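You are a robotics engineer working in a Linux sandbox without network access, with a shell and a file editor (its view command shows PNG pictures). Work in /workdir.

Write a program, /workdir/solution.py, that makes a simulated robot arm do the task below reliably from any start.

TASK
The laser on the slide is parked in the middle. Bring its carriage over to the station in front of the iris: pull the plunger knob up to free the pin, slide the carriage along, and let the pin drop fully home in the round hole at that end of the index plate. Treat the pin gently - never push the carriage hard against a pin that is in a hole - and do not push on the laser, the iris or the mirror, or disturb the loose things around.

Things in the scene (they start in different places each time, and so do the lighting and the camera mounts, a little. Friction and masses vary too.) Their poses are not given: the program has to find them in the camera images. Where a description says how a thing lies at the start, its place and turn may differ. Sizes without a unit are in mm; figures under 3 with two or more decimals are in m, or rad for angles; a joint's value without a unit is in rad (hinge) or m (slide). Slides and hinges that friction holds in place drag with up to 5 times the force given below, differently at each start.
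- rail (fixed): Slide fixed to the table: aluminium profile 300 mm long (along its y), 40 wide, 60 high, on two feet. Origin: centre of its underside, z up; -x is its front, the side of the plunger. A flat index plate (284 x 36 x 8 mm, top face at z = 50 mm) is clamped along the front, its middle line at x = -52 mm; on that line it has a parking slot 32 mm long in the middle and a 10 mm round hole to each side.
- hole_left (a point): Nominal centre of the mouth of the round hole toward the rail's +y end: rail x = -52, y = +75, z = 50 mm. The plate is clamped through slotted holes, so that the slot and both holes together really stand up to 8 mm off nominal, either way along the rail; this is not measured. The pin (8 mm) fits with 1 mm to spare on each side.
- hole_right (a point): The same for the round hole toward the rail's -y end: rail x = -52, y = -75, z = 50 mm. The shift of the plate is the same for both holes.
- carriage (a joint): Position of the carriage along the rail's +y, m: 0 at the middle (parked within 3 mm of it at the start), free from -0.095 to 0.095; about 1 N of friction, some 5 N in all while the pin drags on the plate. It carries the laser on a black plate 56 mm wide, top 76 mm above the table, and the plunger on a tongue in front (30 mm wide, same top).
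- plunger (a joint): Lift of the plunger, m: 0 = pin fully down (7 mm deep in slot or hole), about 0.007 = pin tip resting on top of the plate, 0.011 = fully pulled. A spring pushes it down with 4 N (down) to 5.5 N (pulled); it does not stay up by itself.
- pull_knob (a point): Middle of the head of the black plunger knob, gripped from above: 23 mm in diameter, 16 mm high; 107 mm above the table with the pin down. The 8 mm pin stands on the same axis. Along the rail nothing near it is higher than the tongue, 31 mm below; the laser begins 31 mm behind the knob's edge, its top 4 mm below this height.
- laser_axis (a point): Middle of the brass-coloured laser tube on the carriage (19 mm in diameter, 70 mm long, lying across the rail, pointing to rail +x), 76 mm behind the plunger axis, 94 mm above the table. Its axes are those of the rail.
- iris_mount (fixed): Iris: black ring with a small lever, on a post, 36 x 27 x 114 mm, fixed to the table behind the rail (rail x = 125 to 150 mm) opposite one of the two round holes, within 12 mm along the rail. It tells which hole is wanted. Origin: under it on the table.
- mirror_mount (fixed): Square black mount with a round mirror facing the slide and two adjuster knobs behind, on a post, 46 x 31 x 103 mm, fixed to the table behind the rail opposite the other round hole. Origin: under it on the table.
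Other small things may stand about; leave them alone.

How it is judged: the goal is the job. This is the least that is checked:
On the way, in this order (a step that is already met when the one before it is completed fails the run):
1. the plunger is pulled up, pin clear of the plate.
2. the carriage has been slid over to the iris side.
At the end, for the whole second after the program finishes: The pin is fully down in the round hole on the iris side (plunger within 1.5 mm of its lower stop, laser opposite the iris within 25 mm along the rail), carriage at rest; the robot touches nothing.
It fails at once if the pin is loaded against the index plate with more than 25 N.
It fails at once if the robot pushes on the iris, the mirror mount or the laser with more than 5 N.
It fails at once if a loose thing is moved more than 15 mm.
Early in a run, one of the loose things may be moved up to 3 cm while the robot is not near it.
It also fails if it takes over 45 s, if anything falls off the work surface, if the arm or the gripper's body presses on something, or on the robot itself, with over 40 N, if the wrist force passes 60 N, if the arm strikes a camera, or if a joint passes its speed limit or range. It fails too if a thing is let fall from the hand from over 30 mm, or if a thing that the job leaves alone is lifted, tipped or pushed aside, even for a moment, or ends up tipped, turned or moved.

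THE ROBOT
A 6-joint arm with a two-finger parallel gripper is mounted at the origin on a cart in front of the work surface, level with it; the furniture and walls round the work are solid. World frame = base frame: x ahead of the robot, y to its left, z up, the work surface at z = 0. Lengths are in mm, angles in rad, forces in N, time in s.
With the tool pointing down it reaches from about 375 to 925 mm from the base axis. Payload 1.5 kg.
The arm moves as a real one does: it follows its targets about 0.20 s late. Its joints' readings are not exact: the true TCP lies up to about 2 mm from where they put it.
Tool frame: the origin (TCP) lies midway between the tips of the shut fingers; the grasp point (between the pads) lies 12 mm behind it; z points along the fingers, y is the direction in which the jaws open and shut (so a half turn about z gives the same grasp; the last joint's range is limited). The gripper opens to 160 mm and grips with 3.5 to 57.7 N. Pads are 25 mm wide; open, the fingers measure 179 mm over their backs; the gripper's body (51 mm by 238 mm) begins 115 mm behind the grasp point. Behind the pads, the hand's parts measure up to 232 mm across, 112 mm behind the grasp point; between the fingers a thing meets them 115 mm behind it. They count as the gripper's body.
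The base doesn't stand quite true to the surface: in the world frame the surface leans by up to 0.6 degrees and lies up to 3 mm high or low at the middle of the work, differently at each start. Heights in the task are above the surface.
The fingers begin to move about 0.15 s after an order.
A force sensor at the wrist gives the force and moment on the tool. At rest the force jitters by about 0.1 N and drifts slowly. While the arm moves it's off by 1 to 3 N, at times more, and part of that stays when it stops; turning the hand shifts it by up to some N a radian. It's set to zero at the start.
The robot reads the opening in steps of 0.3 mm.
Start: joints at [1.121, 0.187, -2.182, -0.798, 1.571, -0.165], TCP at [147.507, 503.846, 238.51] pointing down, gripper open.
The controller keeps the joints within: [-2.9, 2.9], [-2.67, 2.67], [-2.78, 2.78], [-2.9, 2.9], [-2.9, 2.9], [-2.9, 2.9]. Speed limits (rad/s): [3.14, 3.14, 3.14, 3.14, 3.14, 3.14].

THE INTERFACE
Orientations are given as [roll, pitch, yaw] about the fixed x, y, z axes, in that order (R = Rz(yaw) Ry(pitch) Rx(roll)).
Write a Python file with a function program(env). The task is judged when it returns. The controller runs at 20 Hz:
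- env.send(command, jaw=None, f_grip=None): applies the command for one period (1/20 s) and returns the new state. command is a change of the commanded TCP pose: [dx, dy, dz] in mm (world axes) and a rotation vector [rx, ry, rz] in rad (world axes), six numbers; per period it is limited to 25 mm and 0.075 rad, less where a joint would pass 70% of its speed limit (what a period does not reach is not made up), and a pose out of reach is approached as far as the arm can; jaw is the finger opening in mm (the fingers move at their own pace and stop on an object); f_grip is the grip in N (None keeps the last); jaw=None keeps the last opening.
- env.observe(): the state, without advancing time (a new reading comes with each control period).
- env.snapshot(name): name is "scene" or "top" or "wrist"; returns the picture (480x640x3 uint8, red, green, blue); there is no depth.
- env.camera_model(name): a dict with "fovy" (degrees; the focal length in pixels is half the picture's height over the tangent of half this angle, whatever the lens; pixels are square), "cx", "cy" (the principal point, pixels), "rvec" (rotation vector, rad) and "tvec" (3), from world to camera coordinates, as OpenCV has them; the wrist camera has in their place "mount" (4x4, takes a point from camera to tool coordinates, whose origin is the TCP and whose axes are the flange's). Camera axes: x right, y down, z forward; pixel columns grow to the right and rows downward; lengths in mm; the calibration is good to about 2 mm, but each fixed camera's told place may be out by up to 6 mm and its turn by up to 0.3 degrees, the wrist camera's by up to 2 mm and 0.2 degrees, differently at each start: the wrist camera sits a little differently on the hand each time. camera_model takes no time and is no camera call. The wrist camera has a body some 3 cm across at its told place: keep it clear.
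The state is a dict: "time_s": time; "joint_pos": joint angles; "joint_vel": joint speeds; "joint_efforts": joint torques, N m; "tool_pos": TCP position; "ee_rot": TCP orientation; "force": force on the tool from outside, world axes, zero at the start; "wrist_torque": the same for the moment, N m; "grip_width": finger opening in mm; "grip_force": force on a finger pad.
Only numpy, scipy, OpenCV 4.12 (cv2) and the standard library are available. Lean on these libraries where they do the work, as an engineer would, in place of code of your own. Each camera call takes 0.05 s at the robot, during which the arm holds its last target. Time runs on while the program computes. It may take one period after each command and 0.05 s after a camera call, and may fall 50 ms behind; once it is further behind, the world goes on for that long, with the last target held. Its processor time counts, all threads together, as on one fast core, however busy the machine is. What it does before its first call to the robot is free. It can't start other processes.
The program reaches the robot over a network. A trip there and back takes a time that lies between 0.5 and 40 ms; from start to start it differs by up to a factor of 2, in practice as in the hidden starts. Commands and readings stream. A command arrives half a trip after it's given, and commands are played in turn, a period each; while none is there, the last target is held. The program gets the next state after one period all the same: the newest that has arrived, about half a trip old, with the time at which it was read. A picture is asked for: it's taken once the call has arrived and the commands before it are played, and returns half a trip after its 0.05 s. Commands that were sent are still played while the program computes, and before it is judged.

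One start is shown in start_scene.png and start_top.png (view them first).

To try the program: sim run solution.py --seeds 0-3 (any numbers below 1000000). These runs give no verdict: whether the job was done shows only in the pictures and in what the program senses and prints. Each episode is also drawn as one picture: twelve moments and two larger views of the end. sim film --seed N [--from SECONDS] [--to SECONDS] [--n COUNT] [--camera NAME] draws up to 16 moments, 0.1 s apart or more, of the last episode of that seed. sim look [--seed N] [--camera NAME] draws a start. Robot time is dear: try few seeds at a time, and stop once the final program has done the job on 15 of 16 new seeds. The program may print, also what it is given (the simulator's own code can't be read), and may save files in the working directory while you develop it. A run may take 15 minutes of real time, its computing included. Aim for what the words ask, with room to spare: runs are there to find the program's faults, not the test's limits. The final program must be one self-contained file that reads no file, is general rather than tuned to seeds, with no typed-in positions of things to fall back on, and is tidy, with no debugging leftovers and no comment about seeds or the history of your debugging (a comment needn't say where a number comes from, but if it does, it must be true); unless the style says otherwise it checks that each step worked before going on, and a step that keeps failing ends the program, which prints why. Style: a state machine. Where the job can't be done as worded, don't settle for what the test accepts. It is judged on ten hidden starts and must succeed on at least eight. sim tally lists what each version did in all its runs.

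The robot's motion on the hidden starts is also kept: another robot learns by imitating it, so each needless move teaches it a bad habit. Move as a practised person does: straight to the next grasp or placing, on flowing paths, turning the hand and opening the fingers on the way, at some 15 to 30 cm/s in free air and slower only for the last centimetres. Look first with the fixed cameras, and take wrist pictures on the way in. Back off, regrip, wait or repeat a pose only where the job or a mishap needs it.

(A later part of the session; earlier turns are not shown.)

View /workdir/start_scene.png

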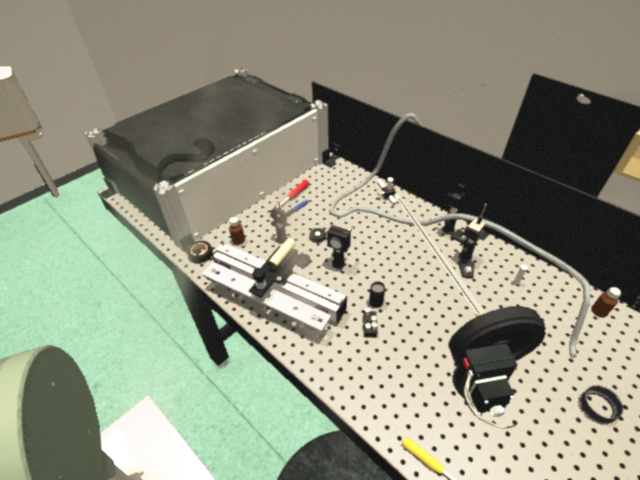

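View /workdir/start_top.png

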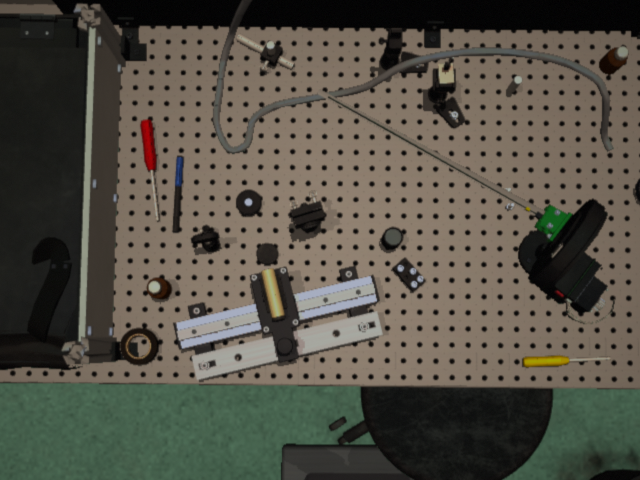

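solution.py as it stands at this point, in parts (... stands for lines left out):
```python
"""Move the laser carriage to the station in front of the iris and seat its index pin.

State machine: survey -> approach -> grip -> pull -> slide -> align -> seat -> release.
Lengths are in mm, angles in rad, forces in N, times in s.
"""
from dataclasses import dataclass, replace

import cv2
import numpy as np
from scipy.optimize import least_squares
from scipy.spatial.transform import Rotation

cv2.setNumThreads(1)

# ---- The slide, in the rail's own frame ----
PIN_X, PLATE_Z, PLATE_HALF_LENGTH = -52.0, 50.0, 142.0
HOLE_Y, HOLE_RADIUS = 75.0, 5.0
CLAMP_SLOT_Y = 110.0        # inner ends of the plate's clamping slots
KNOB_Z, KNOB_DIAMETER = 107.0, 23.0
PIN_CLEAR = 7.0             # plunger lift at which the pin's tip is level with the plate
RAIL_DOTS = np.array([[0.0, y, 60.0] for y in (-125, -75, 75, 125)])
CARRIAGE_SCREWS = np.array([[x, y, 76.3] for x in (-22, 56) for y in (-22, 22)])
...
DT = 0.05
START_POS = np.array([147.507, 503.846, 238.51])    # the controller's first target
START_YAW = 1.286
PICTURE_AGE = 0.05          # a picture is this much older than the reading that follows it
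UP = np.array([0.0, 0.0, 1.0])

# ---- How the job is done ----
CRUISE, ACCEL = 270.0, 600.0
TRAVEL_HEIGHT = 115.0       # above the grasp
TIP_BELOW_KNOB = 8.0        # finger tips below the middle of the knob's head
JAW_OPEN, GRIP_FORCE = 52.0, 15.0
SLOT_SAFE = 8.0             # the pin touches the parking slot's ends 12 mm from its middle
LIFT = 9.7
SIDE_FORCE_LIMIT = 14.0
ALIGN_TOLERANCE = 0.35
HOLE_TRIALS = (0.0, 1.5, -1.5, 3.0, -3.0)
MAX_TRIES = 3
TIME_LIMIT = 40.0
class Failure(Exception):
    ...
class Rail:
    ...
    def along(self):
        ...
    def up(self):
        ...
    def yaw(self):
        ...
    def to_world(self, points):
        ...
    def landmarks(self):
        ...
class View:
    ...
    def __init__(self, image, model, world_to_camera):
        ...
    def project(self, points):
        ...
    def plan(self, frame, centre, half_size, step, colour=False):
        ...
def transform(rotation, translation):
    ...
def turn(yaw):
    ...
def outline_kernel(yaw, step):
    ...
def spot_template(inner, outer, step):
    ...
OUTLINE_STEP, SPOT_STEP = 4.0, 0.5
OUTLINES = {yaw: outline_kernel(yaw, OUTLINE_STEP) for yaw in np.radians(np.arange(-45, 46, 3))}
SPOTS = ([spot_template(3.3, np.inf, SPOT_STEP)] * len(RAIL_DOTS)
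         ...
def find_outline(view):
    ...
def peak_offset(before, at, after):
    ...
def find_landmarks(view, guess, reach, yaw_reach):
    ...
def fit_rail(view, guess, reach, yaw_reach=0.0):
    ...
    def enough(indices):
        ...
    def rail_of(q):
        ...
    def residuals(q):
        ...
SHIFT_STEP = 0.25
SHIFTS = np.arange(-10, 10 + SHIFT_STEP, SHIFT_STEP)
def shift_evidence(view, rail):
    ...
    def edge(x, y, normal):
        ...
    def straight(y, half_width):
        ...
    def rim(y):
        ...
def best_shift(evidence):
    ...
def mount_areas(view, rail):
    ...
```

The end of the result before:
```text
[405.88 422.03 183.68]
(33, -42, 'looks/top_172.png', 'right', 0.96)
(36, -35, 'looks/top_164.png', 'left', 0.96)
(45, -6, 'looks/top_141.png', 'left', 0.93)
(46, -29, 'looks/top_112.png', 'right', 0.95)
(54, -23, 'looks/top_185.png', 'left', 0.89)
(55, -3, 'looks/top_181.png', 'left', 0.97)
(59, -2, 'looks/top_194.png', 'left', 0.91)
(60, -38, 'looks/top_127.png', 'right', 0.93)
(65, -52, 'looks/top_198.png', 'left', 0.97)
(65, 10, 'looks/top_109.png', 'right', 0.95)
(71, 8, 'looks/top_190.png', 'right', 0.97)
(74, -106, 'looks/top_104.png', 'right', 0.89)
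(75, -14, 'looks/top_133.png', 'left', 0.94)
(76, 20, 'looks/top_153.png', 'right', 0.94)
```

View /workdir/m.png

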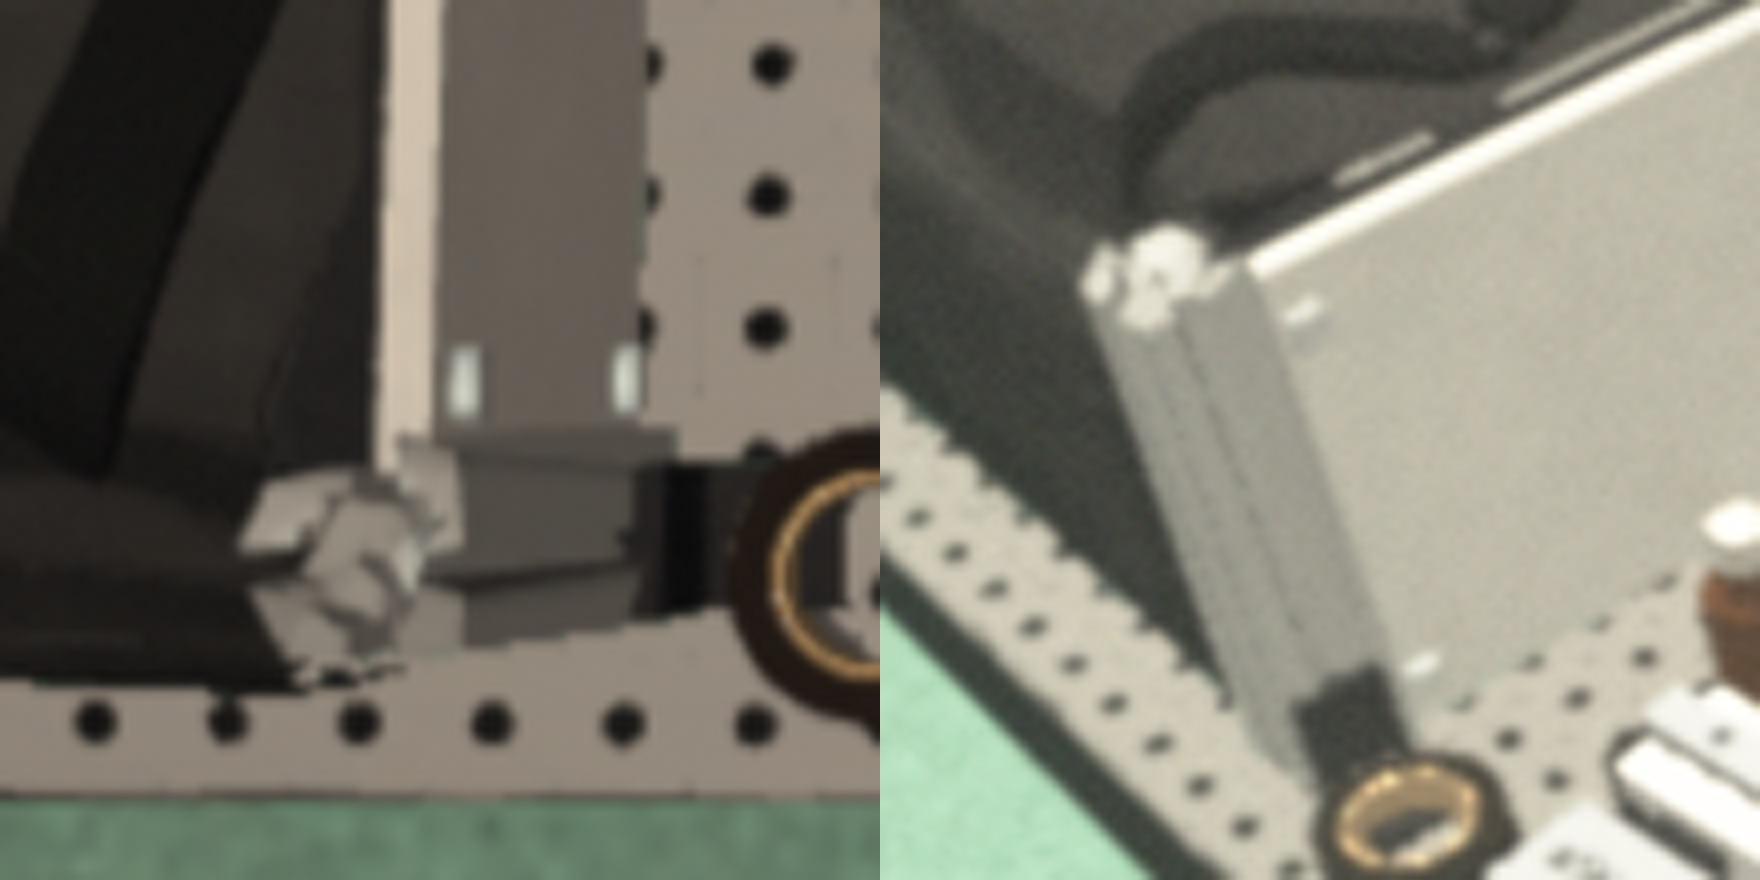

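```bash
cd /workdir; cp solution.py vision_part.py; cat > motion_part.py <<'E'


# ======================================= Motion =======================================

def ease(t):
    t = np.clip(t, 0.0, 1.0)
    return t * t * (3 - 2 * t)


def hand_down(yaw):
    """Tool pointing down, with the jaws along a rail of this yaw and the camera over the laser."""
    return Rotation.from_euler("xyz", [np.pi, 0.0, yaw])


def swoop(start, goal):
    """A path across and then straight down onto `goal`: (point, length left) for each period."""
    corner = goal + TRAVEL_HEIGHT * UP
    controls = [start, start + 0.65 * (corner - start), corner, goal + 0.45 * (corner - goal), goal]
    points = BSpline([0, 0, 0, 1, 2, 3, 3, 3], np.array(controls), 2)(np.linspace(0, 3, 900))
    steps = np.linalg.norm(np.diff(points, axis=0), axis=1)
    done = np.r_[0.0, np.cumsum(steps)]
    left = done[-1] - done
    speed = np.minimum(CRUISE, np.sqrt(2 * np.minimum(ACCEL * done, BRAKE * left)))
    times = np.r_[0.0, np.cumsum(2 * steps / (speed[1:] + speed[:-1]))]
    ticks = np.linspace(0, times[-1], int(np.ceil(times[-1] / DT)) + 1)[1:]
    path = interp1d(times, np.column_stack([points, left]), axis=0)(ticks)
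    return [(row[:3], row[3]) for row in path]


class Arm:
    """Keeps count of the commanded pose and holds the newest reading."""

    def __init__(self, env):
        self.env = env
        self.target, self.target_turn = START_POS.copy(), hand_down(START_YAW)
        self.state = env.observe()

    @property
    def pos(self):
        return np.asarray(self.state["tool_pos"])

    @property
    def force(self):
        return np.asarray(self.state["force"])

    def step(self, target=None, target_turn=None, jaw=None):
        """One period towards the given pose, kept inside the controller's limits."""
        shift = np.zeros(3) if target is None else target - self.target
        spin = np.zeros(3) if target_turn is None else (target_turn * self.target_turn.inv()).as_rotvec()
        shift = shift / max(1.0, np.linalg.norm(shift) / 20.0)
        spin = spin / max(1.0, np.linalg.norm(spin) / 0.07)
        self.target = self.target + shift
        self.target_turn = Rotation.from_rotvec(spin) * self.target_turn
        self.state = self.env.send(np.r_[shift, spin], jaw=jaw, f_grip=GRIP_FORCE)

    def move(self, goal, duration, stop=lambda: False, near=None):
        """Go smoothly to `goal`, then wait until within `near` of it. False if `stop` cut it short."""
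        start, periods = self.target, max(2, round(duration / DT))
        for k in range(1, periods + 1):
            self.step(start + ease(k / periods) * (goal - start))
            if stop():
                return False
        if near is not None:
            self.wait(lambda: stop() or np.linalg.norm(self.pos - goal) < near, 0.45)
        return not stop()

    def wait(self, condition, timeout, jaw=None):
        for _ in range(round(timeout / DT)):
            if condition():
                return True
            self.step(jaw=jaw)
        return condition()

    def top_view(self):
        image, model = self.env.snapshot("top"), self.env.camera_model("top")
        return View(image, model, transform(Rotation.from_rotvec(np.ravel(model["rvec"])), model["tvec"]))

    def wrist_view(self):
        """A wrist picture, placed by the hand's pose at the moment it was taken."""
        before = self.state
        image, model = self.env.snapshot("wrist"), self.env.camera_model("wrist")
        after = self.state = self.env.observe()
        share = max(0.0, 1 - PICTURE_AGE / max(after["time_s"] - before["time_s"], 1e-3))
        turns = Rotation.from_euler("xyz", [before["ee_rot"], after["ee_rot"]])
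        pos = (1 - share) * np.asarray(before["tool_pos"]) + share * self.pos
        hand = transform(Slerp([0, 1], turns)(share), pos)
        return View(image, model, np.linalg.inv(hand @ model["mount"]))


# ==================================== State machine ====================================

class Job:
    """Each state is a method that does one step, checks it and returns the next state."""

    def __init__(self, env):
        self.arm = Arm(env)
        self.rail = None
        self.side = 0                           # +1 or -1: the iris's end of the rail
        self.evidence = np.zeros_like(SHIFTS)   # on the plate's shift, summed over all pictures
        self.grasp = None                       # TCP on the knob, with the pin down
        self.free_force = np.zeros(3)           # force reading with nothing held
        self.misses = 0                         # times the pin has come down on the plate
        self.setbacks = Counter()

    def run(self):
        state = self.survey
        while state is not None:
            if self.arm.state["time_s"] > TIME_LIMIT:
                raise Failure(f"out of time before '{state.__name__}'")
            state = state()

    def retry(self, state, problem):
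        self.setbacks[problem] += 1
        if self.setbacks[problem] >= MAX_TRIES:
            raise Failure(problem)
        print(f"{problem}; trying again")
        return state

    # ---- What is known ----

    def take_in(self, view, guess, reach, yaw_reach=0.0):
        rail = fit_rail(view, guess, reach, yaw_reach)
        if rail is not None:
            self.rail = rail
            self.evidence += shift_evidence(view, rail)
        return rail is not None

    def look(self, reach, yaw_reach=0.0):
        return self.take_in(self.arm.wrist_view(), self.rail, reach, yaw_reach)

    def grasp_point(self):
        """On the knob, erring towards the slot's middle so that closing can't force the pin against its end."""
        slot = best_shift(self.evidence)
        y = np.clip(self.rail.carriage, slot - SLOT_SAFE, slot + SLOT_SAFE)
        if abs(y - self.rail.carriage) > SLOT_SAFE:    # no longer in the slot
            y = self.rail.carriage
        return self.rail.to_world([PIN_X, y, KNOB_Z - TIP_BELOW_KNOB])

    def way_to_hole(self):
        hole = best_shift(self.evidence) + self.side * HOLE_Y + HOLE_TRIALS[self.misses]
        return hole - self.rail.carriage

    def lift(self):
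        return (self.arm.pos - self.grasp) @ self.rail.up

    def load(self):
        """Force from the knob on the hand, in the rail's axes."""
        return (self.arm.force - self.free_force) @ self.rail.axes

    def at_lift(self, lift):
        """The present target, raised or lowered to this lift of the plunger."""
        return self.arm.target + (lift - (self.arm.target - self.grasp) @ self.rail.up) * self.rail.up

    def holding(self):
        state = self.arm.state
        return abs(state["grip_width"] - KNOB_DIAMETER) < 2.5 and state["grip_force"] > 0.6 * GRIP_FORCE

    def carry(self, distance, duration):
        """Move the held carriage along the rail; if it meets something, ease off and return False."""
        arm, start = self.arm, self.arm.pos
        goal = arm.target + ((start - arm.target) @ self.rail.along + distance) * self.rail.along
        free = arm.move(goal, duration, lambda: abs(self.load()[1]) > SIDE_FORCE_LIMIT, near=0.5)
        if not free:
            back = (arm.pos - arm.target) @ self.rail.along - np.sign(distance)
            arm.step(arm.target + back * self.rail.along)
            arm.wait(lambda: False, 0.4)
        self.rail = replace(self.rail, carriage=self.rail.carriage + (arm.pos - start) @ self.rail.along)
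        return free

    def let_go(self):
        arm = self.arm
        if not arm.wait(lambda: arm.state["grip_width"] > KNOB_DIAMETER + 4, 1.5, jaw=JAW_OPEN):
            raise Failure("the fingers do not open")
        arm.move(arm.target + RETREAT * UP, 0.55, near=3.0)

    # ---- The states ----

    def survey(self):
        view = self.arm.top_view()
        if not self.take_in(view, find_outline(view), 8.0, 0.07):
            return self.retry(self.survey, "the slide is not found in the top picture")
        areas = mount_areas(view, self.rail)
        self.side = min(areas, key=areas.get)    # the iris is much slimmer than the mirror mount
        if areas[-self.side] < 1.15 * areas[self.side]:
            return self.retry(self.survey, "the iris cannot be told from the mirror")
        return self.approach

    def approach(self):
        """One sweep to the knob, steered by wrist pictures taken on the way."""
        arm, planned = self.arm, self.grasp_point()
        path = swoop(arm.target, planned)
        first_turn, length = arm.target_turn, path[0][1]
        looks, seen, correction = list(LOOK_DISTANCES), False, np.zeros(3)
        for point, left in path:
            correction += 0.3 * (self.grasp_point() - planned - correction)
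            turns = Slerp([0, 1], Rotation.concatenate([first_turn, hand_down(self.rail.yaw)]))
            arm.step(point + correction, turns(ease((length - left) / (length - LOOK_DISTANCES[0]))), JAW_OPEN)
            if looks and left < looks[0]:
                looks.pop(0)
                seen = self.look(6.0 if seen else 20.0, 0.025) or seen
                if not seen and not looks:
                    return self.close_look
        return self.grip

    def close_look(self):
        """After a setback: find the knob afresh from just above it, and come down round it."""
        self.arm.wait(lambda: False, 0.3)
        if not self.look(20.0, 0.025):
            return self.retry(self.close_look, "the slide is not found in the wrist picture")
        goal = self.grasp_point()
        self.arm.move(np.append(goal[:2], self.arm.target[2]), 0.3)
        self.arm.move(goal, 0.6)
        return self.grip

    def grip(self):
        arm, goal = self.arm, self.grasp_point()
        arm.step(goal)
        if not arm.wait(lambda: np.linalg.norm(arm.pos - goal) < 2.5, 1.0):
            return self.retry(self.regrip, "the hand does not reach the knob")
        forces = []
        while len(forces) < 5:    # the fingers take longer than this to meet the knob
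            arm.step(jaw=0.0)
            forces.append(arm.force)
        self.free_force = np.mean(forces[-3:], axis=0)
        if not arm.wait(self.holding, 1.0):
            return self.retry(self.regrip, "the knob is not between the fingers")
        self.grasp = arm.pos
        return self.pull

    def regrip(self):
        self.let_go()
        return self.close_look

    def pull(self):
        self.arm.move(self.at_lift(LIFT), 0.4, near=0.8)
        if not (self.holding() and self.lift() > PIN_CLEAR + 1.0):
            self.arm.move(self.at_lift(0.0), 0.5, near=1.0)
            return self.retry(self.regrip, "the plunger does not come up")
        self.look(5.0)    # closing the fingers may have moved the carriage a little
        return self.slide

    def slide(self):
        distance = self.way_to_hole()
        if not self.carry(distance, 0.3 + abs(distance) / SLIDE_SPEED):
            return self.retry(self.regrip, "the carriage does not slide freely")
        return self.align

    def align(self):
        """Check in the picture that the pin stands over the hole, and close any gap."""
        for _ in range(MAX_TRIES):
            if not self.look(5.0):
                return self.retry(self.align, "the carriage is not found in the wrist picture")
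            gap = self.way_to_hole()
            if abs(gap) < ALIGN_TOLERANCE:
                break
            if not self.carry(gap, 0.2 + abs(gap) / 20):
                return self.retry(self.regrip, "the carriage does not slide freely")
        return self.seat if abs(gap) < 1.0 else self.retry(self.slide, "the carriage does not reach the hole")

    def seat(self):
        """Let the plunger down; the spring keeps pulling on the hand unless the pin meets the plate."""
        def landed():
            return self.load()[2] > LANDING_FORCE and self.lift() > PIN_CLEAR - 3.0

        self.arm.move(self.at_lift(SEATED_LIFT), 0.7, landed, near=0.8)
        if self.lift() < SEATED_LIFT + 1.5 and not landed():
            return self.release
        self.arm.step(self.at_lift(LIFT))
        self.arm.wait(lambda: self.lift() > LIFT - 1.0, 0.8)
        self.misses += 1
        if self.misses == len(HOLE_TRIALS):
            raise Failure("the pin does not find the hole")
        print("the pin came down on the plate; trying beside that place")
        return self.slide

    def release(self):
        self.let_go()
        return None


def program(env):
    job = Job(env)
    try:
        job.run()
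    except Failure as failure:
        print(f"Stopped: {failure}.")
    else:
        print("The pin is home in the hole in front of the iris.")
E
python3 - <<'E'
s=open('vision_part.py').read()+open('motion_part.py').read()
s=s.replace("from dataclasses","from collections import Counter\nfrom dataclasses").replace("from scipy.optimize","from scipy.interpolate import BSpline, interp1d\nfrom scipy.optimize").replace("import Rotation\n","import Rotation, Slerp\n")
s=s.replace("CRUISE, ACCEL = 270.0, 600.0\n","CRUISE, ACCEL, BRAKE = 270.0, 600.0, 260.0\nLOOK_DISTANCES = (95.0, 30.0)    # path left to the knob when wrist pictures are taken\nSLIDE_SPEED = 120.0\nRETREAT = 45.0\nSEATED_LIFT = 0.5\nLANDING_FORCE = 2.0\n")
open('solution.py','w').write(s)
E
cat > wrap.py <<'E'

import pickle, os
class Spy:
    def __init__(s,env): s.env=env; s.log=[]; s.pics=[]; s.job=None; s.name=''
    def send(s,c,jaw=None,f_grip=None):
        st=s.env.send(c,jaw=jaw,f_grip=f_grip); s.log.append((s.name,s.job.arm.target.copy(),st,s.job.rail,s.job.grasp,s.job.free_force)); return st
    def observe(s): return s.env.observe()
    def snapshot(s,n):
        im=s.env.snapshot(n); s.pics.append((n,im,s.env.observe(),s.env.camera_model(n))); return im
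    def camera_model(s,n): return s.env.camera_model(n)
def program(env):
    spy=Spy(env); job=Job(spy); spy.job=job
    for nm in 'survey approach close_look grip regrip pull slide align seat release'.split():
        def mk(nm,f):
            def g(): spy.name=nm; return f()
            g.__name__=nm; return g
        setattr(job,nm,mk(nm,getattr(job,nm)))
    ti=job.take_in
    def take(view,*a):
        e=job.evidence.copy(); ok=ti(view,*a); r=job.rail
        print('%.2f %s'%(job.arm.state['time_s'],spy.name),ok,r.origin.round(1),'yaw %.4f c %.2f s %.2f (%.2f) gap %.2f'%(r.yaw,r.carriage,best_shift(job.evidence),best_shift(job.evidence-e),job.way_to_hole())); return ok
    job.take_in=take
    try: job.run(); print('done side',job.side)
    except Failure as f: print('FAIL',f)
    spy.name='after'; job.arm.wait(lambda:False,0.2); job.look(5.0)
    log=[(n,t,s,r.axes,g,f) for n,t,s,r,g,f in spy.log]
    pickle.dump(dict(log=log,pics=spy.pics),open('/workdir/data/r_%d_%d.pkl'%tuple(job.rail.origin[:2]),'wb'))
E
cat > show.py <<'E'
import pickle,sys,numpy as np
np.set_printoptions(precision=2,suppress=True,linewidth=200,floatmode='fixed')
d=pickle.load(open(sys.argv[1],'rb')); L=d['log']; g=next(l[4] for l in L if l[4] is not None); A=L[-1][3]; f=L[-1][5]
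for n,t,s,_,_,_ in L:
    if np.linalg.norm(t-g)<60 or n!='approach': print('%.2f %-8s'%(s['time_s'],n),(t-g)@A,(s['tool_pos']-g)@A,'F',(s['force']-f)@A,'%.1f %.1f'%(s['grip_width'],s['grip_force']))
E
cat solution.py wrap.py > dev.py; sim run dev.py --seeds 0; python3 show.py $(ls -t data/r_* | head -1)
```

```text
seed 0: ran (16.14 s, 0.1 s of it while the program computed)
  peaks (forces smoothed over 0.04 s; joint_speed as a share of its limit): {'wrist_N': 9.19, 'joint_speed': 0.26}
  printed:
    0.00 survey True [474.9 163.8   4.8] yaw 0.1142 c -2.20 s 3.20 (3.20) gap 5.39
    2.17 approach True [469.3 164.5   2.6] yaw 0.1221 c -2.25 s 3.31 (3.47) gap 80.57
    2.64 approach True [469.4 164.2   3.7] yaw 0.1219 c -2.17 s 3.38 (3.51) gap 80.55
    4.31 pull True [469.5 164.    3.6] yaw 0.1216 c -2.14 s 3.43 (3.52) gap 80.57
    5.78 align True [469.6 163.9   3.3] yaw 0.1220 c 76.18 s 3.43 (3.42) gap 2.24
    6.59 align True [469.6 163.9   3.3] yaw 0.1218 c 76.19 s 3.41 (3.32) gap 2.22
    7.41 align True [469.6 163.9   3.3] yaw 0.1218 c 76.19 s 3.41 (3.42) gap 2.23
    the carriage does not reach the hole; trying again
    8.97 align True [469.6 163.9   3.3] yaw 0.1218 c 76.19 s 3.41 (3.40) gap 2.22
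    9.79 align True [469.6 163.9   3.3] yaw 0.1218 c 76.20 s 3.41 (3.42) gap 2.21
    10.61 align True [469.6 163.9   3.4] yaw 0.1218 c 76.19 s 3.41 (3.39) gap 2.22
    the carriage does not reach the hole; trying again
    12.18 align True [469.6 163.9   3.3] yaw 0.1218 c 76.19 s 3.41 (3.36) gap 2.22
    13.00 align True [469.6 163.9   3.3] yaw 0.1218 c 76.19 s 3.41 (3.41) gap 2.21
    13.82 align True [469.6 163.9   3.3] yaw 0.1218 c 76.19 s 3.41 (3.41) gap 2.21
    FAIL the carriage does not reach the hole
    14.83 after True [469.6 163.9   3.4] yaw 0.1218 c 76.18 s 3.41 (3.40) gap 2.22
seed 0 drawn, picture: /workdir/pics/film_5_0.png
1 run
2.38 approach [ 0.60  0.97 52.08] [ 4.23  2.85 88.97] F [ 0.19 -1.10  1.74] 52.0 0.0
2.42 approach [ 0.21  0.93 44.05] [ 4.31  1.65 81.01] F [ 0.57 -0.09 -0.08] 52.0 0.0
2.48 approach [-0.06  0.89 36.69] [ 3.22  0.90 71.70] F [-0.63  0.39 -0.18] 52.0 0.0
2.52 approach [-0.25  0.84 30.00] [ 2.16  0.47 62.41] F [-1.42 -0.39 -0.54] 52.0 0.0
2.58 approach [-0.38  0.79 23.96] [ 1.46  0.25 53.72] F [-0.68 -0.14 -0.13] 52.0 0.0
2.69 approach [-0.41  0.62 18.92] [ 0.51 -0.03 35.97] F [-0.13  0.24 -0.94] 52.0 0.0
2.74 approach [-0.43  0.48 14.41] [-0.60 -0.30 29.99] F [ 0.27  0.53 -3.19] 52.0 0.0
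2.79 approach [-0.45  0.38 10.47] [-0.41 -0.10 26.45] F [-0.12  0.42 -1.13] 52.0 0.0
2.84 approach [-0.46  0.31  7.12] [ 0.76 -0.17 23.48] F [ 0.25 -0.20  0.60] 52.0 0.0
2.89 approach [-0.46  0.25  4.36] [ 1.15 -0.23 19.79] F [ 0.08 -0.85  0.59] 52.0 0.0
2.94 approach [-0.46  0.21  2.21] [ 1.03 -0.32 15.76] F [ 0.82  0.51 -0.37] 52.0 0.0
2.99 approach [-0.47  0.18  0.67] [ 0.83 -0.46 11.91] F [-0.20 -0.99 -0.25] 52.0 0.0
3.04 approach [-0.47  0.16 -0.24] [ 0.67 -0.53  8.54] F [-0.10 -0.03  0.18] 52.0 0.0
3.09 approach [-0.47  0.15 -0.55] [ 0.59 -0.59  5.75] F [ 0.48  0.88 -0.20] 52.0 0.0
3.14 grip     [-0.48  0.13 -0.51] [ 0.42 -0.60  3.53] F [ 0.11 -0.03 -0.42] 52.0 0.0
3.19 grip     [-0.48  0.13 -0.51] [ 0.20 -0.62  1.89] F [-0.07 -0.47 -0.35] 52.0 0.0
3.24 grip     [-0.48  0.13 -0.51] [ 0.06 -0.58  0.90] F [ 0.07 -0.18 -0.33] 52.0 0.0
3.29 grip     [-0.48  0.13 -0.51] [ 0.09 -0.55  0.48] F [-0.06 -0.02 -0.31] 52.0 0.0
3.34 grip     [-0.48  0.13 -0.51] [ 0.21 -0.53  0.36] F [ 0.03 -0.19 -0.19] 52.0 0.0
3.39 grip     [-0.48  0.13 -0.51] [ 0.28 -0.51  0.34] F [ 0.00 -0.05  0.05] 52.0 0.0
3.44 grip     [-0.48  0.13 -0.51] [ 0.28 -0.50  0.29] F [ 0.00 -0.02  0.02] 49.8 0.0
3.49 grip     [-0.48  0.13 -0.51] [ 0.21 -0.45  0.21] F [-0.01  0.07 -0.07] 42.4 0.0
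3.54 grip     [-0.48  0.13 -0.51] [ 0.10 -0.34  0.11] F [ 0.05 -0.08 -0.31] 33.4 0.0
3.59 grip     [-0.48  0.13 -0.51] [-0.01 -0.23 -0.00] F [-0.13 -0.08 -0.12] 23.4 0.2
3.64 grip     [-0.48  0.13 -0.51] [0.00 0.00 0.00] F [-0.34  0.09  0.42] 22.8 15.0
3.69 pull     [-0.48  0.13 -0.07] [ 0.01  0.00 -0.01] F [-0.64 -0.19  1.56] 22.8 15.0
3.74 pull     [-0.48  0.13  1.09] [ 0.01  0.01 -0.02] F [-0.74 -0.35  1.85] 22.8 15.0
3.79 pull     [-0.48  0.14  2.72] [ 0.01  0.01 -0.02] F [-0.54 -0.37  1.71] 22.8 15.0
3.84 pull     [-0.48  0.14  4.60] [-0.05  0.01  0.01] F [ 0.87 -0.32  0.03] 22.8 15.0
3.89 pull     [-0.48  0.15  6.47] [-0.23  0.00  0.25] F [ 5.35 -0.00 -5.49] 22.8 15.0
3.94 pull     [-0.48  0.15  8.10] [-0.29  0.00  1.31] F [ 6.07  0.42 -6.23] 22.8 15.0
3.99 pull     [-0.48  0.16  9.26] [-0.29  0.02  2.83] F [ 6.20  0.54 -5.68] 22.8 15.0
4.04 pull     [-0.48  0.16  9.70] [-0.29  0.02  4.50] F [ 6.10 -0.00 -5.82] 22.8 15.0
4.09 pull     [-0.48  0.16  9.70] [-0.28  0.03  6.17] F [ 5.91 -0.33 -6.08] 22.8 15.0
4.14 pull     [-0.48  0.16  9.70] [-0.27  0.04  7.58] F [ 5.46 -0.93 -6.31] 22.8 15.0
4.19 pull     [-0.48  0.16  9.70] [-0.26  0.05  8.59] F [ 5.49 -0.59 -5.74] 22.8 15.0
4.24 pull     [-0.48  0.16  9.70] [-0.27  0.05  9.17] F [ 5.46 -0.32 -5.45] 22.8 15.0
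4.36 slide    [-0.48  0.80  9.70] [-0.28  0.05  9.63] F [ 5.69 -0.11 -5.82] 22.8 15.0
4.41 slide    [-0.48  2.64  9.70] [-0.28  0.05  9.67] F [ 5.75 -0.04 -5.64] 22.8 15.0
4.46 slide    [-0.48  5.54  9.69] [-0.29  0.06  9.68] F [ 5.83 -0.42 -5.76] 22.8 15.0
4.51 slide    [-0.48  9.35  9.68] [-0.29  0.11  9.66] F [ 5.86 -1.73 -5.80] 22.8 15.0
4.56 slide    [-0.48 13.94  9.68] [-0.29  0.21  9.65] F [ 5.97 -3.61 -5.89] 22.8 15.0
4.61 slide    [-0.48 19.16  9.67] [-0.28  1.44  9.67] F [ 5.72 -5.05 -5.55] 22.8 15.0
4.66 slide    [-0.48 24.87  9.66] [-0.27  4.44  9.75] F [ 5.75 -4.93 -5.88] 22.8 15.0
4.71 slide    [-0.48 30.94  9.65] [-0.25  8.00  9.88] F [ 4.78 -5.12 -5.21] 22.8 15.0
4.76 slide    [-0.47 37.21  9.64] [-0.24 12.22  9.93] F [ 4.69 -5.44 -5.24] 22.8 15.0
4.81 slide    [-0.47 43.56  9.63] [-0.23 17.23  9.93] F [ 4.78 -5.38 -5.82] 22.8 15.0
4.86 slide    [-0.47 49.84  9.62] [-0.22 22.66  9.91] F [ 5.51 -5.38 -5.69] 22.8 15.0
4.91 slide    [-0.47 55.90  9.61] [-0.21 28.44  9.87] F [ 5.90 -4.99 -5.29] 22.8 15.0
4.96 slide    [-0.47 61.62  9.60] [-0.19 34.49  9.84] F [ 5.37 -4.53 -5.05] 22.8 15.0
5.01 slide    [-0.47 66.84  9.59] [-0.18 40.61  9.81] F [ 5.98 -5.04 -5.43] 22.8 15.0
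5.06 slide    [-0.47 71.42  9.59] [-0.17 46.68  9.78] F [ 5.05 -4.96 -6.20] 22.8 15.0
5.11 slide    [-0.46 75.24  9.58] [-0.16 52.57  9.77] F [ 4.26 -4.01 -6.46] 22.8 15.0
5.16 slide    [-0.46 78.13  9.57] [-0.15 58.12  9.76] F [ 4.06 -4.43 -7.11] 22.8 15.0
5.21 slide    [-0.46 79.97  9.57] [-0.14 63.21  9.75] F [ 5.58 -4.56 -6.08] 22.8 15.0
5.26 slide    [-0.46 80.62  9.57] [-0.13 67.70  9.76] F [ 5.67 -3.95 -5.35] 22.8 15.0
5.31 slide    [-0.46 80.62  9.57] [-0.13 71.43  9.77] F [ 5.87 -3.66 -6.31] 22.8 15.0
5.36 slide    [-0.46 80.62  9.57] [-0.12 74.28  9.79] F [ 5.63 -2.43 -5.31] 22.8 15.0
5.41 slide    [-0.46 80.62  9.57] [-0.12 76.14  9.81] F [ 5.46 -2.06 -6.10] 22.8 15.0
5.46 slide    [-0.46 80.62  9.57] [-0.12 77.18  9.81] F [ 5.46 -3.02 -5.38] 22.8 15.0
5.51 slide    [-0.46 80.62  9.57] [-0.12 77.73  9.80] F [ 5.74 -3.21 -5.37] 22.8 15.0
5.56 slide    [-0.46 80.62  9.57] [-0.12 78.03  9.79] F [ 6.07 -3.06 -5.33] 22.8 15.0
5.61 slide    [-0.46 80.62  9.57] [-0.12 78.17  9.79] F [ 6.01 -3.00 -5.45] 22.8 15.0
5.66 slide    [-0.46 80.62  9.57] [-0.12 78.24  9.78] F [ 6.06 -3.11 -5.60] 22.8 15.0
5.71 slide    [-0.46 80.62  9.57] [-0.12 78.27  9.77] F [ 5.97 -3.27 -5.50] 22.8 15.0
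5.83 align    [-0.46 80.61  9.57] [-0.12 78.29  9.76] F [ 5.90 -3.21 -5.61] 22.8 15.0
5.88 align    [-0.46 80.60  9.57] [-0.12 78.30  9.76] F [ 5.86 -3.26 -5.51] 22.8 15.0
5.92 align    [-0.46 80.58  9.57] [-0.12 78.30  9.76] F [ 5.99 -3.13 -5.55] 22.8 15.0
5.97 align    [-0.46 80.56  9.57] [-0.12 78.30  9.76] F [ 5.89 -3.11 -5.54] 22.8 15.0
6.03 align    [-0.46 80.54  9.57] [-0.12 78.30  9.76] F [ 5.94 -3.14 -5.53] 22.8 15.0
6.08 align    [-0.46 80.53  9.57] [-0.12 78.30  9.76] F [ 5.85 -3.22 -5.50] 22.8 15.0
6.12 align    [-0.46 80.53  9.57] [-0.12 78.30  9.76] F [ 5.89 -3.17 -5.55] 22.8 15.0
6.17 align    [-0.46 80.53  9.57] [-0.12 78.30  9.77] F [ 5.90 -3.17 -5.59] 22.8 15.0
6.22 align    [-0.46 80.53  9.57] [-0.12 78.30  9.76] F [ 5.84 -3.17 -5.70] 22.8 15.0
6.28 align    [-0.46 80.53  9.57] [-0.12 78.30  9.76] F [ 5.92 -3.15 -5.51] 22.8 15.0
6.33 align    [-0.46 80.53  9.57] [-0.12 78.30  9.76] F [ 5.91 -3.31 -5.55] 22.8 15.0
6.38 align    [-0.46 80.53  9.57] [-0.12 78.30  9.76] F [ 6.00 -3.11 -5.73] 22.8 15.0
6.42 align    [-0.46 80.53  9.57] [-0.12 78.30  9.76] F [ 5.85 -3.19 -5.73] 22.8 15.0
6.47 align    [-0.46 80.53  9.57] [-0.12 78.30  9.76] F [ 5.87 -2.97 -5.46] 22.8 15.0
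6.53 align    [-0.46 80.53  9.57] [-0.12 78.30  9.76] F [ 5.85 -3.14 -5.68] 22.8 15.0
6.64 align    [-0.46 80.53  9.57] [-0.12 78.30  9.76] F [ 5.95 -3.24 -5.52] 22.8 15.0
6.69 align    [-0.46 80.53  9.57] [-0.12 78.30  9.76] F [ 5.87 -3.15 -5.56] 22.8 15.0
6.74 align    [-0.46 80.53  9.57] [-0.12 78.30  9.76] F [ 5.89 -3.10 -5.59] 22.8 15.0
6.79 align    [-0.46 80.52  9.57] [-0.12 78.30  9.76] F [ 5.95 -3.14 -5.58] 22.8 15.0
6.84 align    [-0.46 80.52  9.57] [-0.12 78.30  9.76] F [ 5.85 -3.10 -5.60] 22.8 15.0
6.89 align    [-0.46 80.52  9.57] [-0.12 78.30  9.76] F [ 5.95 -3.29 -5.42] 22.8 15.0
6.94 align    [-0.46 80.52  9.57] [-0.12 78.30  9.76] F [ 5.89 -3.14 -5.63] 22.8 15.0
6.99 align    [-0.46 80.52  9.57] [-0.12 78.30  9.76] F [ 6.05 -3.12 -5.54] 22.8 15.0
7.04 align    [-0.46 80.52  9.57] [-0.12 78.30  9.76] F [ 5.93 -3.05 -5.53] 22.8 15.0
7.09 align    [-0.46 80.52  9.57] [-0.12 78.30  9.76] F [ 5.82 -3.08 -5.66] 22.8 15.0
7.14 align    [-0.46 80.52  9.57] [-0.12 78.30  9.76] F [ 5.95 -3.22 -5.52] 22.8 15.0
7.19 align    [-0.46 80.52  9.57] [-0.12 78.30  9.76] F [ 5.97 -3.19 -5.51] 22.8 15.0
7.24 align    [-0.46 80.52  9.57] [-0.12 78.30  9.76] F [ 6.00 -3.13 -5.59] 22.8 15.0
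7.29 align    [-0.46 80.52  9.57] [-0.12 78.30  9.76] F [ 5.84 -3.00 -5.66] 22.8 15.0
7.34 align    [-0.46 80.52  9.57] [-0.12 78.30  9.76] F [ 5.91 -3.23 -5.60] 22.8 15.0
7.46 align    [-0.46 80.52  9.57] [-0.12 78.30  9.76] F [ 5.82 -3.13 -5.50] 22.8 15.0
7.51 align    [-0.46 80.52  9.57] [-0.12 78.30  9.76] F [ 5.84 -3.05 -5.65] 22.8 15.0
7.56 align    [-0.46 80.52  9.57] [-0.12 78.30  9.76] F [ 5.95 -3.24 -5.58] 22.8 15.0
7.61 align    [-0.46 80.52  9.57] [-0.12 78.30  9.76] F [ 5.93 -3.14 -5.58] 22.8 15.0
7.66 align    [-0.46 80.52  9.57] [-0.12 78.30  9.76] F [ 5.93 -3.06 -5.59] 22.8 15.0
7.71 align    [-0.46 80.52  9.57] [-0.12 78.30  9.76] F [ 5.84 -3.18 -5.54] 22.8 15.0
7.76 align    [-0.46 80.52  9.57] [-0.12 78.30  9.76] F [ 5.94 -3.10 -5.63] 22.8 15.0
7.81 align    [-0.46 80.52  9.57] [-0.12 78.30  9.76] F [ 5.93 -3.23 -5.67] 22.8 15.0
7.86 align    [-0.46 80.52  9.57] [-0.12 78.30  9.76] F [ 5.84 -3.21 -5.59] 22.8 15.0
7.91 align    [-0.46 80.52  9.57] [-0.12 78.30  9.76] F [ 5.86 -3.22 -5.63] 22.8 15.0
7.96 align    [-0.46 80.52  9.57] [-0.12 78.30  9.76] F [ 5.88 -3.18 -5.56] 22.8 15.0
8.01 align    [-0.46 80.52  9.57] [-0.12 78.30  9.76] F [ 5.89 -3.17 -5.51] 22.8 15.0
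8.06 align    [-0.46 80.52  9.57] [-0.12 78.30  9.76] F [ 5.97 -3.18 -5.67] 22.8 15.0
8.11 align    [-0.46 80.52  9.57] [-0.12 78.30  9.76] F [ 6.00 -3.20 -5.66] 22.8 15.0
8.16 align    [-0.46 80.52  9.57] [-0.12 78.30  9.76] F [ 5.92 -3.19 -5.56] 22.8 15.0
8.21 slide    [-0.46 80.52  9.57] [-0.12 78.30  9.76] F [ 5.93 -3.14 -5.49] 22.8 15.0
8.26 slide    [-0.46 80.52  9.57] [-0.12 78.30  9.76] F [ 6.09 -3.17 -5.52] 22.8 15.0
8.31 slide    [-0.46 80.52  9.57] [-0.12 78.30  9.76] F [ 5.87 -3.18 -5.53] 22.8 15.0
8.36 slide    [-0.46 80.52  9.57] [-0.12 78.30  9.76] F [ 5.90 -3.25 -5.59] 22.8 15.0
8.41 slide    [-0.46 80.52  9.57] [-0.12 78.30  9.76] F [ 5.84 -3.22 -5.56] 22.8 15.0
8.46 slide    [-0.46 80.52  9.57] [-0.12 78.30  9.76] F [ 5.99 -3.10 -5.57] 22.8 15.0
8.51 slide    [-0.46 80.52  9.57] [-0.12 78.30  9.76] F [ 5.92 -3.11 -5.66] 22.8 15.0
8.56 slide    [-0.46 80.52  9.57] [-0.12 78.30  9.76] F [ 6.01 -3.11 -5.50] 22.8 15.0
8.61 slide    [-0.46 80.52  9.57] [-0.12 78.30  9.76] F [ 5.85 -3.20 -5.54] 22.8 15.0
8.66 slide    [-0.46 80.52  9.57] [-0.12 78.30  9.76] F [ 5.88 -3.16 -5.69] 22.8 15.0
8.71 slide    [-0.46 80.52  9.57] [-0.12 78.30  9.76] F [ 5.96 -3.25 -5.59] 22.8 15.0
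8.76 slide    [-0.46 80.52  9.57] [-0.12 78.30  9.76] F [ 5.95 -3.09 -5.53] 22.8 15.0
8.81 slide    [-0.46 80.52  9.57] [-0.12 78.30  9.76] F [ 5.91 -3.22 -5.53] 22.8 15.0
8.86 slide    [-0.46 80.52  9.57] [-0.12 78.30  9.76] F [ 5.93 -3.21 -5.67] 22.8 15.0
8.91 slide    [-0.46 80.52  9.57] [-0.12 78.30  9.76] F [ 5.90 -3.24 -5.54] 22.8 15.0
9.03 align    [-0.46 80.52  9.57] [-0.12 78.30  9.76] F [ 5.97 -3.17 -5.56] 22.8 15.0
9.07 align    [-0.46 80.52  9.57] [-0.12 78.30  9.76] F [ 5.94 -3.17 -5.54] 22.8 15.0
9.12 align    [-0.46 80.52  9.57] [-0.12 78.30  9.76] F [ 5.91 -3.07 -5.46] 22.8 15.0
9.18 align    [-0.46 80.52  9.57] [-0.12 78.30  9.76] F [ 5.88 -3.19 -5.48] 22.8 15.0
9.22 align    [-0.46 80.52  9.57] [-0.12 78.30  9.76] F [ 5.87 -3.27 -5.66] 22.8 15.0
9.28 align    [-0.46 80.52  9.57] [-0.12 78.30  9.76] F [ 5.93 -3.06 -5.50] 22.8 15.0
9.32 align    [-0.46 80.52  9.57] [-0.12 78.30  9.76] F [ 5.89 -3.11 -5.59] 22.8 15.0
9.38 align    [-0.46 80.52  9.57] [-0.12 78.30  9.76] F [ 6.00 -3.14 -5.55] 22.8 15.0
9.43 align    [-0.46 80.52  9.57] [-0.12 78.30  9.76] F [ 5.91 -3.15 -5.56] 22.8 15.0
9.47 align    [-0.46 80.52  9.57] [-0.12 78.30  9.76] F [ 6.01 -3.11 -5.56] 22.8 15.0
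9.53 align    [-0.46 80.52  9.57] [-0.12 78.30  9.76] F [ 5.98 -3.18 -5.61] 22.8 15.0
9.57 align    [-0.46 80.52  9.57] [-0.12 78.30  9.76] F [ 5.94 -3.17 -5.63] 22.8 15.0
9.62 align    [-0.46 80.52  9.57] [-0.12 78.30  9.76] F [ 5.99 -3.10 -5.45] 22.8 15.0
9.68 align    [-0.46 80.52  9.57] [-0.12 78.30  9.76] F [ 5.80 -3.25 -5.58] 22.8 15.0
9.72 align    [-0.46 80.52  9.57] [-0.12 78.30  9.76] F [ 5.83 -3.14 -5.64] 22.8 15.0
9.84 align    [-0.46 80.52  9.57] [-0.12 78.30  9.76] F [ 5.90 -3.27 -5.50] 22.8 15.0
9.89 align    [-0.46 80.51  9.57] [-0.12 78.30  9.76] F [ 5.79 -3.26 -5.59] 22.8 15.0
9.94 align    [-0.46 80.51  9.57] [-0.12 78.30  9.76] F [ 5.99 -3.13 -5.64] 22.8 15.0
9.99 align    [-0.46 80.51  9.57] [-0.12 78.30  9.76] F [ 5.91 -3.13 -5.55] 22.8 15.0
10.04 align    [-0.46 80.51  9.57] [-0.12 78.30  9.76] F [ 5.81 -3.16 -5.51] 22.8 15.0
10.09 align    [-0.46 80.51  9.57] [-0.12 78.30  9.76] F [ 5.85 -3.18 -5.49] 22.8 15.0
10.14 align    [-0.46 80.51  9.57] [-0.12 78.30  9.76] F [ 5.80 -3.11 -5.53] 22.8 15.0
10.19 align    [-0.46 80.51  9.57] [-0.12 78.30  9.76] F [ 6.05 -3.07 -5.49] 22.8 15.0
10.24 align    [-0.46 80.51  9.57] [-0.12 78.30  9.76] F [ 5.94 -3.21 -5.47] 22.8 15.0
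10.29 align    [-0.46 80.51  9.57] [-0.12 78.30  9.76] F [ 5.90 -3.28 -5.59] 22.8 15.0
10.34 align    [-0.46 80.51  9.57] [-0.12 78.30  9.76] F [ 5.93 -3.18 -5.58] 22.8 15.0
10.39 align    [-0.46 80.51  9.57] [-0.12 78.30  9.76] F [ 5.93 -3.14 -5.76] 22.8 15.0
10.44 align    [-0.46 80.51  9.57] [-0.12 78.30  9.76] F [ 5.90 -3.10 -5.48] 22.8 15.0
10.49 align    [-0.46 80.51  9.57] [-0.12 78.30  9.76] F [ 5.81 -3.28 -5.60] 22.8 15.0
10.54 align    [-0.46 80.51  9.57] [-0.12 78.30  9.76] F [ 5.96 -3.15 -5.55] 22.8 15.0
10.66 align    [-0.46 80.51  9.57] [-0.12 78.30  9.76] F [ 6.04 -3.27 -5.56] 22.8 15.0
10.71 align    [-0.46 80.51  9.57] [-0.12 78.30  9.76] F [ 5.88 -3.18 -5.67] 22.8 15.0
10.76 align    [-0.46 80.51  9.57] [-0.12 78.30  9.76] F [ 5.85 -3.28 -5.58] 22.8 15.0
10.81 align    [-0.46 80.51  9.57] [-0.12 78.30  9.76] F [ 5.91 -3.18 -5.51] 22.8 15.0
10.86 align    [-0.46 80.52  9.57] [-0.12 78.30  9.76] F [ 5.96 -3.20 -5.52] 22.8 15.0
10.91 align    [-0.46 80.52  9.57] [-0.12 78.30  9.76] F [ 6.05 -3.18 -5.55] 22.8 15.0
10.96 align    [-0.46 80.52  9.57] [-0.12 78.30  9.76] F [ 5.91 -3.19 -5.64] 22.8 15.0
11.01 align    [-0.46 80.52  9.57] [-0.12 78.30  9.76] F [ 5.91 -3.17 -5.57] 22.8 15.0
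11.06 align    [-0.46 80.52  9.57] [-0.12 78.30  9.76] F [ 5.96 -3.34 -5.60] 22.8 15.0
11.11 align    [-0.46 80.52  9.57] [-0.12 78.30  9.76] F [ 5.83 -3.10 -5.58] 22.8 15.0
11.16 align    [-0.46 80.52  9.57] [-0.12 78.30  9.76] F [ 5.79 -3.16 -5.52] 22.8 15.0
11.21 align    [-0.46 80.52  9.57] [-0.12 78.30  9.76] F [ 5.92 -3.14 -5.60] 22.8 15.0
11.26 align    [-0.46 80.52  9.57] [-0.12 78.30  9.76] F [ 5.85 -3.27 -5.52] 22.8 15.0
11.31 align    [-0.46 80.52  9.57] [-0.12 78.30  9.76] F [ 5.86 -3.15 -5.65] 22.8 15.0
11.36 align    [-0.46 80.52  9.57] [-0.12 78.30  9.76] F [ 5.85 -3.11 -5.57] 22.8 15.0
11.41 slide    [-0.46 80.52  9.57] [-0.12 78.30  9.76] F [ 5.95 -3.29 -5.54] 22.8 15.0
11.46 slide    [-0.46 80.52  9.57] [-0.12 78.30  9.76] F [ 6.03 -3.23 -5.48] 22.8 15.0
11.51 slide    [-0.46 80.52  9.57] [-0.12 78.30  9.76] F [ 5.94 -3.17 -5.59] 22.8 15.0
11.56 slide    [-0.46 80.52  9.57] [-0.12 78.30  9.76] F [ 5.87 -3.24 -5.46] 22.8 15.0
11.61 slide    [-0.46 80.52  9.57] [-0.12 78.30  9.76] F [ 5.84 -3.20 -5.58] 22.8 15.0
11.66 slide    [-0.46 80.52  9.57] [-0.12 78.30  9.76] F [ 5.90 -3.21 -5.45] 22.8 15.0
11.71 slide    [-0.46 80.52  9.57] [-0.12 78.30  9.76] F [ 5.84 -3.15 -5.46] 22.8 15.0
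11.76 slide    [-0.46 80.52  9.57] [-0.12 78.30  9.76] F [ 5.88 -3.10 -5.56] 22.8 15.0
11.81 slide    [-0.46 80.52  9.57] [-0.12 78.30  9.76] F [ 5.90 -3.15 -5.59] 22.8 15.0
11.86 slide    [-0.46 80.52  9.57] [-0.12 78.30  9.76] F [ 5.96 -3.03 -5.41] 22.8 15.0
11.91 slide    [-0.46 80.52  9.57] [-0.12 78.30  9.76] F [ 5.82 -3.22 -5.44] 22.8 15.0
11.96 slide    [-0.46 80.52  9.57] [-0.12 78.30  9.76] F [ 5.96 -3.18 -5.55] 22.8 15.0
12.01 slide    [-0.46 80.52  9.57] [-0.12 78.30  9.76] F [ 5.94 -3.29 -5.68] 22.8 15.0
12.06 slide    [-0.46 80.52  9.57] [-0.12 78.30  9.76] F [ 6.04 -3.13 -5.54] 22.8 15.0
12.11 slide    [-0.46 80.52  9.57] [-0.12 78.30  9.76] F [ 5.95 -3.22 -5.54] 22.8 15.0
12.22 align    [-0.46 80.52  9.57] [-0.12 78.30  9.76] F [ 5.79 -2.98 -5.55] 22.8 15.0
12.28 align    [-0.46 80.52  9.57] [-0.12 78.30  9.76] F [ 5.95 -3.30 -5.62] 22.8 15.0
12.32 align    [-0.46 80.52  9.57] [-0.12 78.30  9.76] F [ 5.87 -3.14 -5.57] 22.8 15.0
12.38 align    [-0.46 80.52  9.57] [-0.12 78.30  9.76] F [ 5.91 -3.08 -5.73] 22.8 15.0
12.43 align    [-0.46 80.52  9.57] [-0.12 78.30  9.76] F [ 6.00 -3.07 -5.72] 22.8 15.0
12.47 align    [-0.46 80.52  9.57] [-0.12 78.30  9.76] F [ 5.84 -3.11 -5.42] 22.8 15.0
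12.53 align    [-0.46 80.52  9.57] [-0.12 78.30  9.76] F [ 5.89 -3.17 -5.62] 22.8 15.0
12.57 align    [-0.46 80.52  9.57] [-0.12 78.30  9.76] F [ 5.93 -3.20 -5.45] 22.8 15.0
12.62 align    [-0.46 80.52  9.57] [-0.12 78.30  9.76] F [ 5.95 -3.19 -5.54] 22.8 15.0
12.68 align    [-0.46 80.52  9.57] [-0.12 78.30  9.76] F [ 5.90 -3.18 -5.57] 22.8 15.0
12.72 align    [-0.46 80.52  9.57] [-0.12 78.30  9.76] F [ 5.88 -3.05 -5.53] 22.8 15.0
12.78 align    [-0.46 80.52  9.57] [-0.12 78.30  9.76] F [ 5.81 -3.16 -5.59] 22.8 15.0
12.82 align    [-0.46 80.52  9.57] [-0.12 78.30  9.76] F [ 5.96 -3.13 -5.58] 22.8 15.0
12.88 align    [-0.46 80.52  9.57] [-0.12 78.30  9.76] F [ 5.85 -3.05 -5.51] 22.8 15.0
12.93 align    [-0.46 80.52  9.57] [-0.12 78.30  9.76] F [ 5.90 -3.14 -5.58] 22.8 15.0
13.05 align    [-0.46 80.52  9.57] [-0.12 78.30  9.76] F [ 5.92 -3.17 -5.57] 22.8 15.0
13.10 align    [-0.46 80.52  9.57] [-0.12 78.30  9.76] F [ 5.91 -3.17 -5.68] 22.8 15.0
13.15 align    [-0.46 80.52  9.57] [-0.12 78.30  9.76] F [ 6.00 -3.22 -5.57] 22.8 15.0
13.20 align    [-0.46 80.51  9.57] [-0.12 78.30  9.76] F [ 5.96 -3.13 -5.49] 22.8 15.0
13.25 align    [-0.46 80.51  9.57] [-0.12 78.30  9.76] F [ 5.91 -3.18 -5.47] 22.8 15.0
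13.30 align    [-0.46 80.51  9.57] [-0.12 78.30  9.76] F [ 5.89 -3.26 -5.74] 22.8 15.0
13.35 align    [-0.46 80.51  9.57] [-0.12 78.30  9.76] F [ 5.93 -3.17 -5.47] 22.8 15.0
13.40 align    [-0.46 80.51  9.57] [-0.12 78.30  9.76] F [ 5.88 -3.16 -5.55] 22.8 15.0
13.45 align    [-0.46 80.51  9.57] [-0.12 78.30  9.76] F [ 5.84 -3.12 -5.50] 22.8 15.0
13.50 align    [-0.46 80.51  9.57] [-0.12 78.30  9.76] F [ 5.95 -3.20 -5.58] 22.8 15.0
13.55 align    [-0.46 80.51  9.57] [-0.12 78.30  9.76] F [ 5.91 -3.18 -5.57] 22.8 15.0
13.60 align    [-0.46 80.51  9.57] [-0.12 78.30  9.76] F [ 5.82 -3.21 -5.52] 22.8 15.0
13.65 align    [-0.46 80.51  9.57] [-0.12 78.30  9.76] F [ 5.94 -3.03 -5.58] 22.8 15.0
13.70 align    [-0.46 80.51  9.57] [-0.12 78.30  9.76] F [ 5.98 -3.15 -5.56] 22.8 15.0
13.75 align    [-0.46 80.51  9.57] [-0.12 78.30  9.76] F [ 5.78 -3.15 -5.51] 22.8 15.0
13.87 align    [-0.46 80.51  9.57] [-0.12 78.30  9.76] F [ 5.87 -3.19 -5.47] 22.8 15.0
13.92 align    [-0.46 80.51  9.57] [-0.12 78.30  9.76] F [ 5.82 -3.14 -5.59] 22.8 15.0
13.97 align    [-0.46 80.51  9.57] [-0.12 78.30  9.76] F [ 5.85 -3.23 -5.52] 22.8 15.0
14.02 align    [-0.46 80.51  9.57] [-0.12 78.30  9.76] F [ 5.94 -3.18 -5.46] 22.8 15.0
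14.07 align    [-0.46 80.51  9.57] [-0.12 78.30  9.76] F [ 5.89 -3.15 -5.55] 22.8 15.0
14.12 align    [-0.46 80.51  9.57] [-0.12 78.30  9.76] F [ 5.99 -3.34 -5.48] 22.8 15.0
14.17 align    [-0.46 80.51  9.57] [-0.12 78.30  9.76] F [ 5.90 -3.06 -5.50] 22.8 15.0
14.22 align    [-0.46 80.51  9.57] [-0.12 78.30  9.76] F [ 5.86 -3.21 -5.50] 22.8 15.0
14.27 align    [-0.46 80.51  9.57] [-0.12 78.30  9.76] F [ 5.73 -3.25 -5.47] 22.8 15.0
14.32 align    [-0.46 80.51  9.57] [-0.12 78.30  9.76] F [ 5.85 -3.09 -5.49] 22.8 15.0
14.37 align    [-0.46 80.51  9.57] [-0.12 78.30  9.76] F [ 5.81 -3.12 -5.49] 22.8 15.0
14.42 align    [-0.46 80.51  9.57] [-0.12 78.30  9.76] F [ 5.95 -2.99 -5.46] 22.8 15.0
14.47 align    [-0.46 80.51  9.57] [-0.12 78.30  9.76] F [ 5.91 -3.21 -5.54] 22.8 15.0
14.52 align    [-0.46 80.51  9.57] [-0.12 78.30  9.76] F [ 5.81 -3.12 -5.58] 22.8 15.0
14.57 align    [-0.46 80.51  9.57] [-0.12 78.30  9.76] F [ 5.94 -3.20 -5.41] 22.8 15.0
14.62 after    [-0.46 80.51  9.57] [-0.12 78.30  9.76] F [ 5.93 -3.17 -5.49] 22.8 15.0
14.67 after    [-0.46 80.51  9.57] [-0.12 78.30  9.76] F [ 5.90 -3.25 -5.46] 22.8 15.0
14.72 after    [-0.46 80.51  9.57] [-0.12 78.30  9.76] F [ 5.94 -3.25 -5.47] 22.8 15.0
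14.77 after    [-0.46 80.51  9.57] [-0.12 78.30  9.76] F [ 6.01 -3.16 -5.54] 22.8 15.0
```

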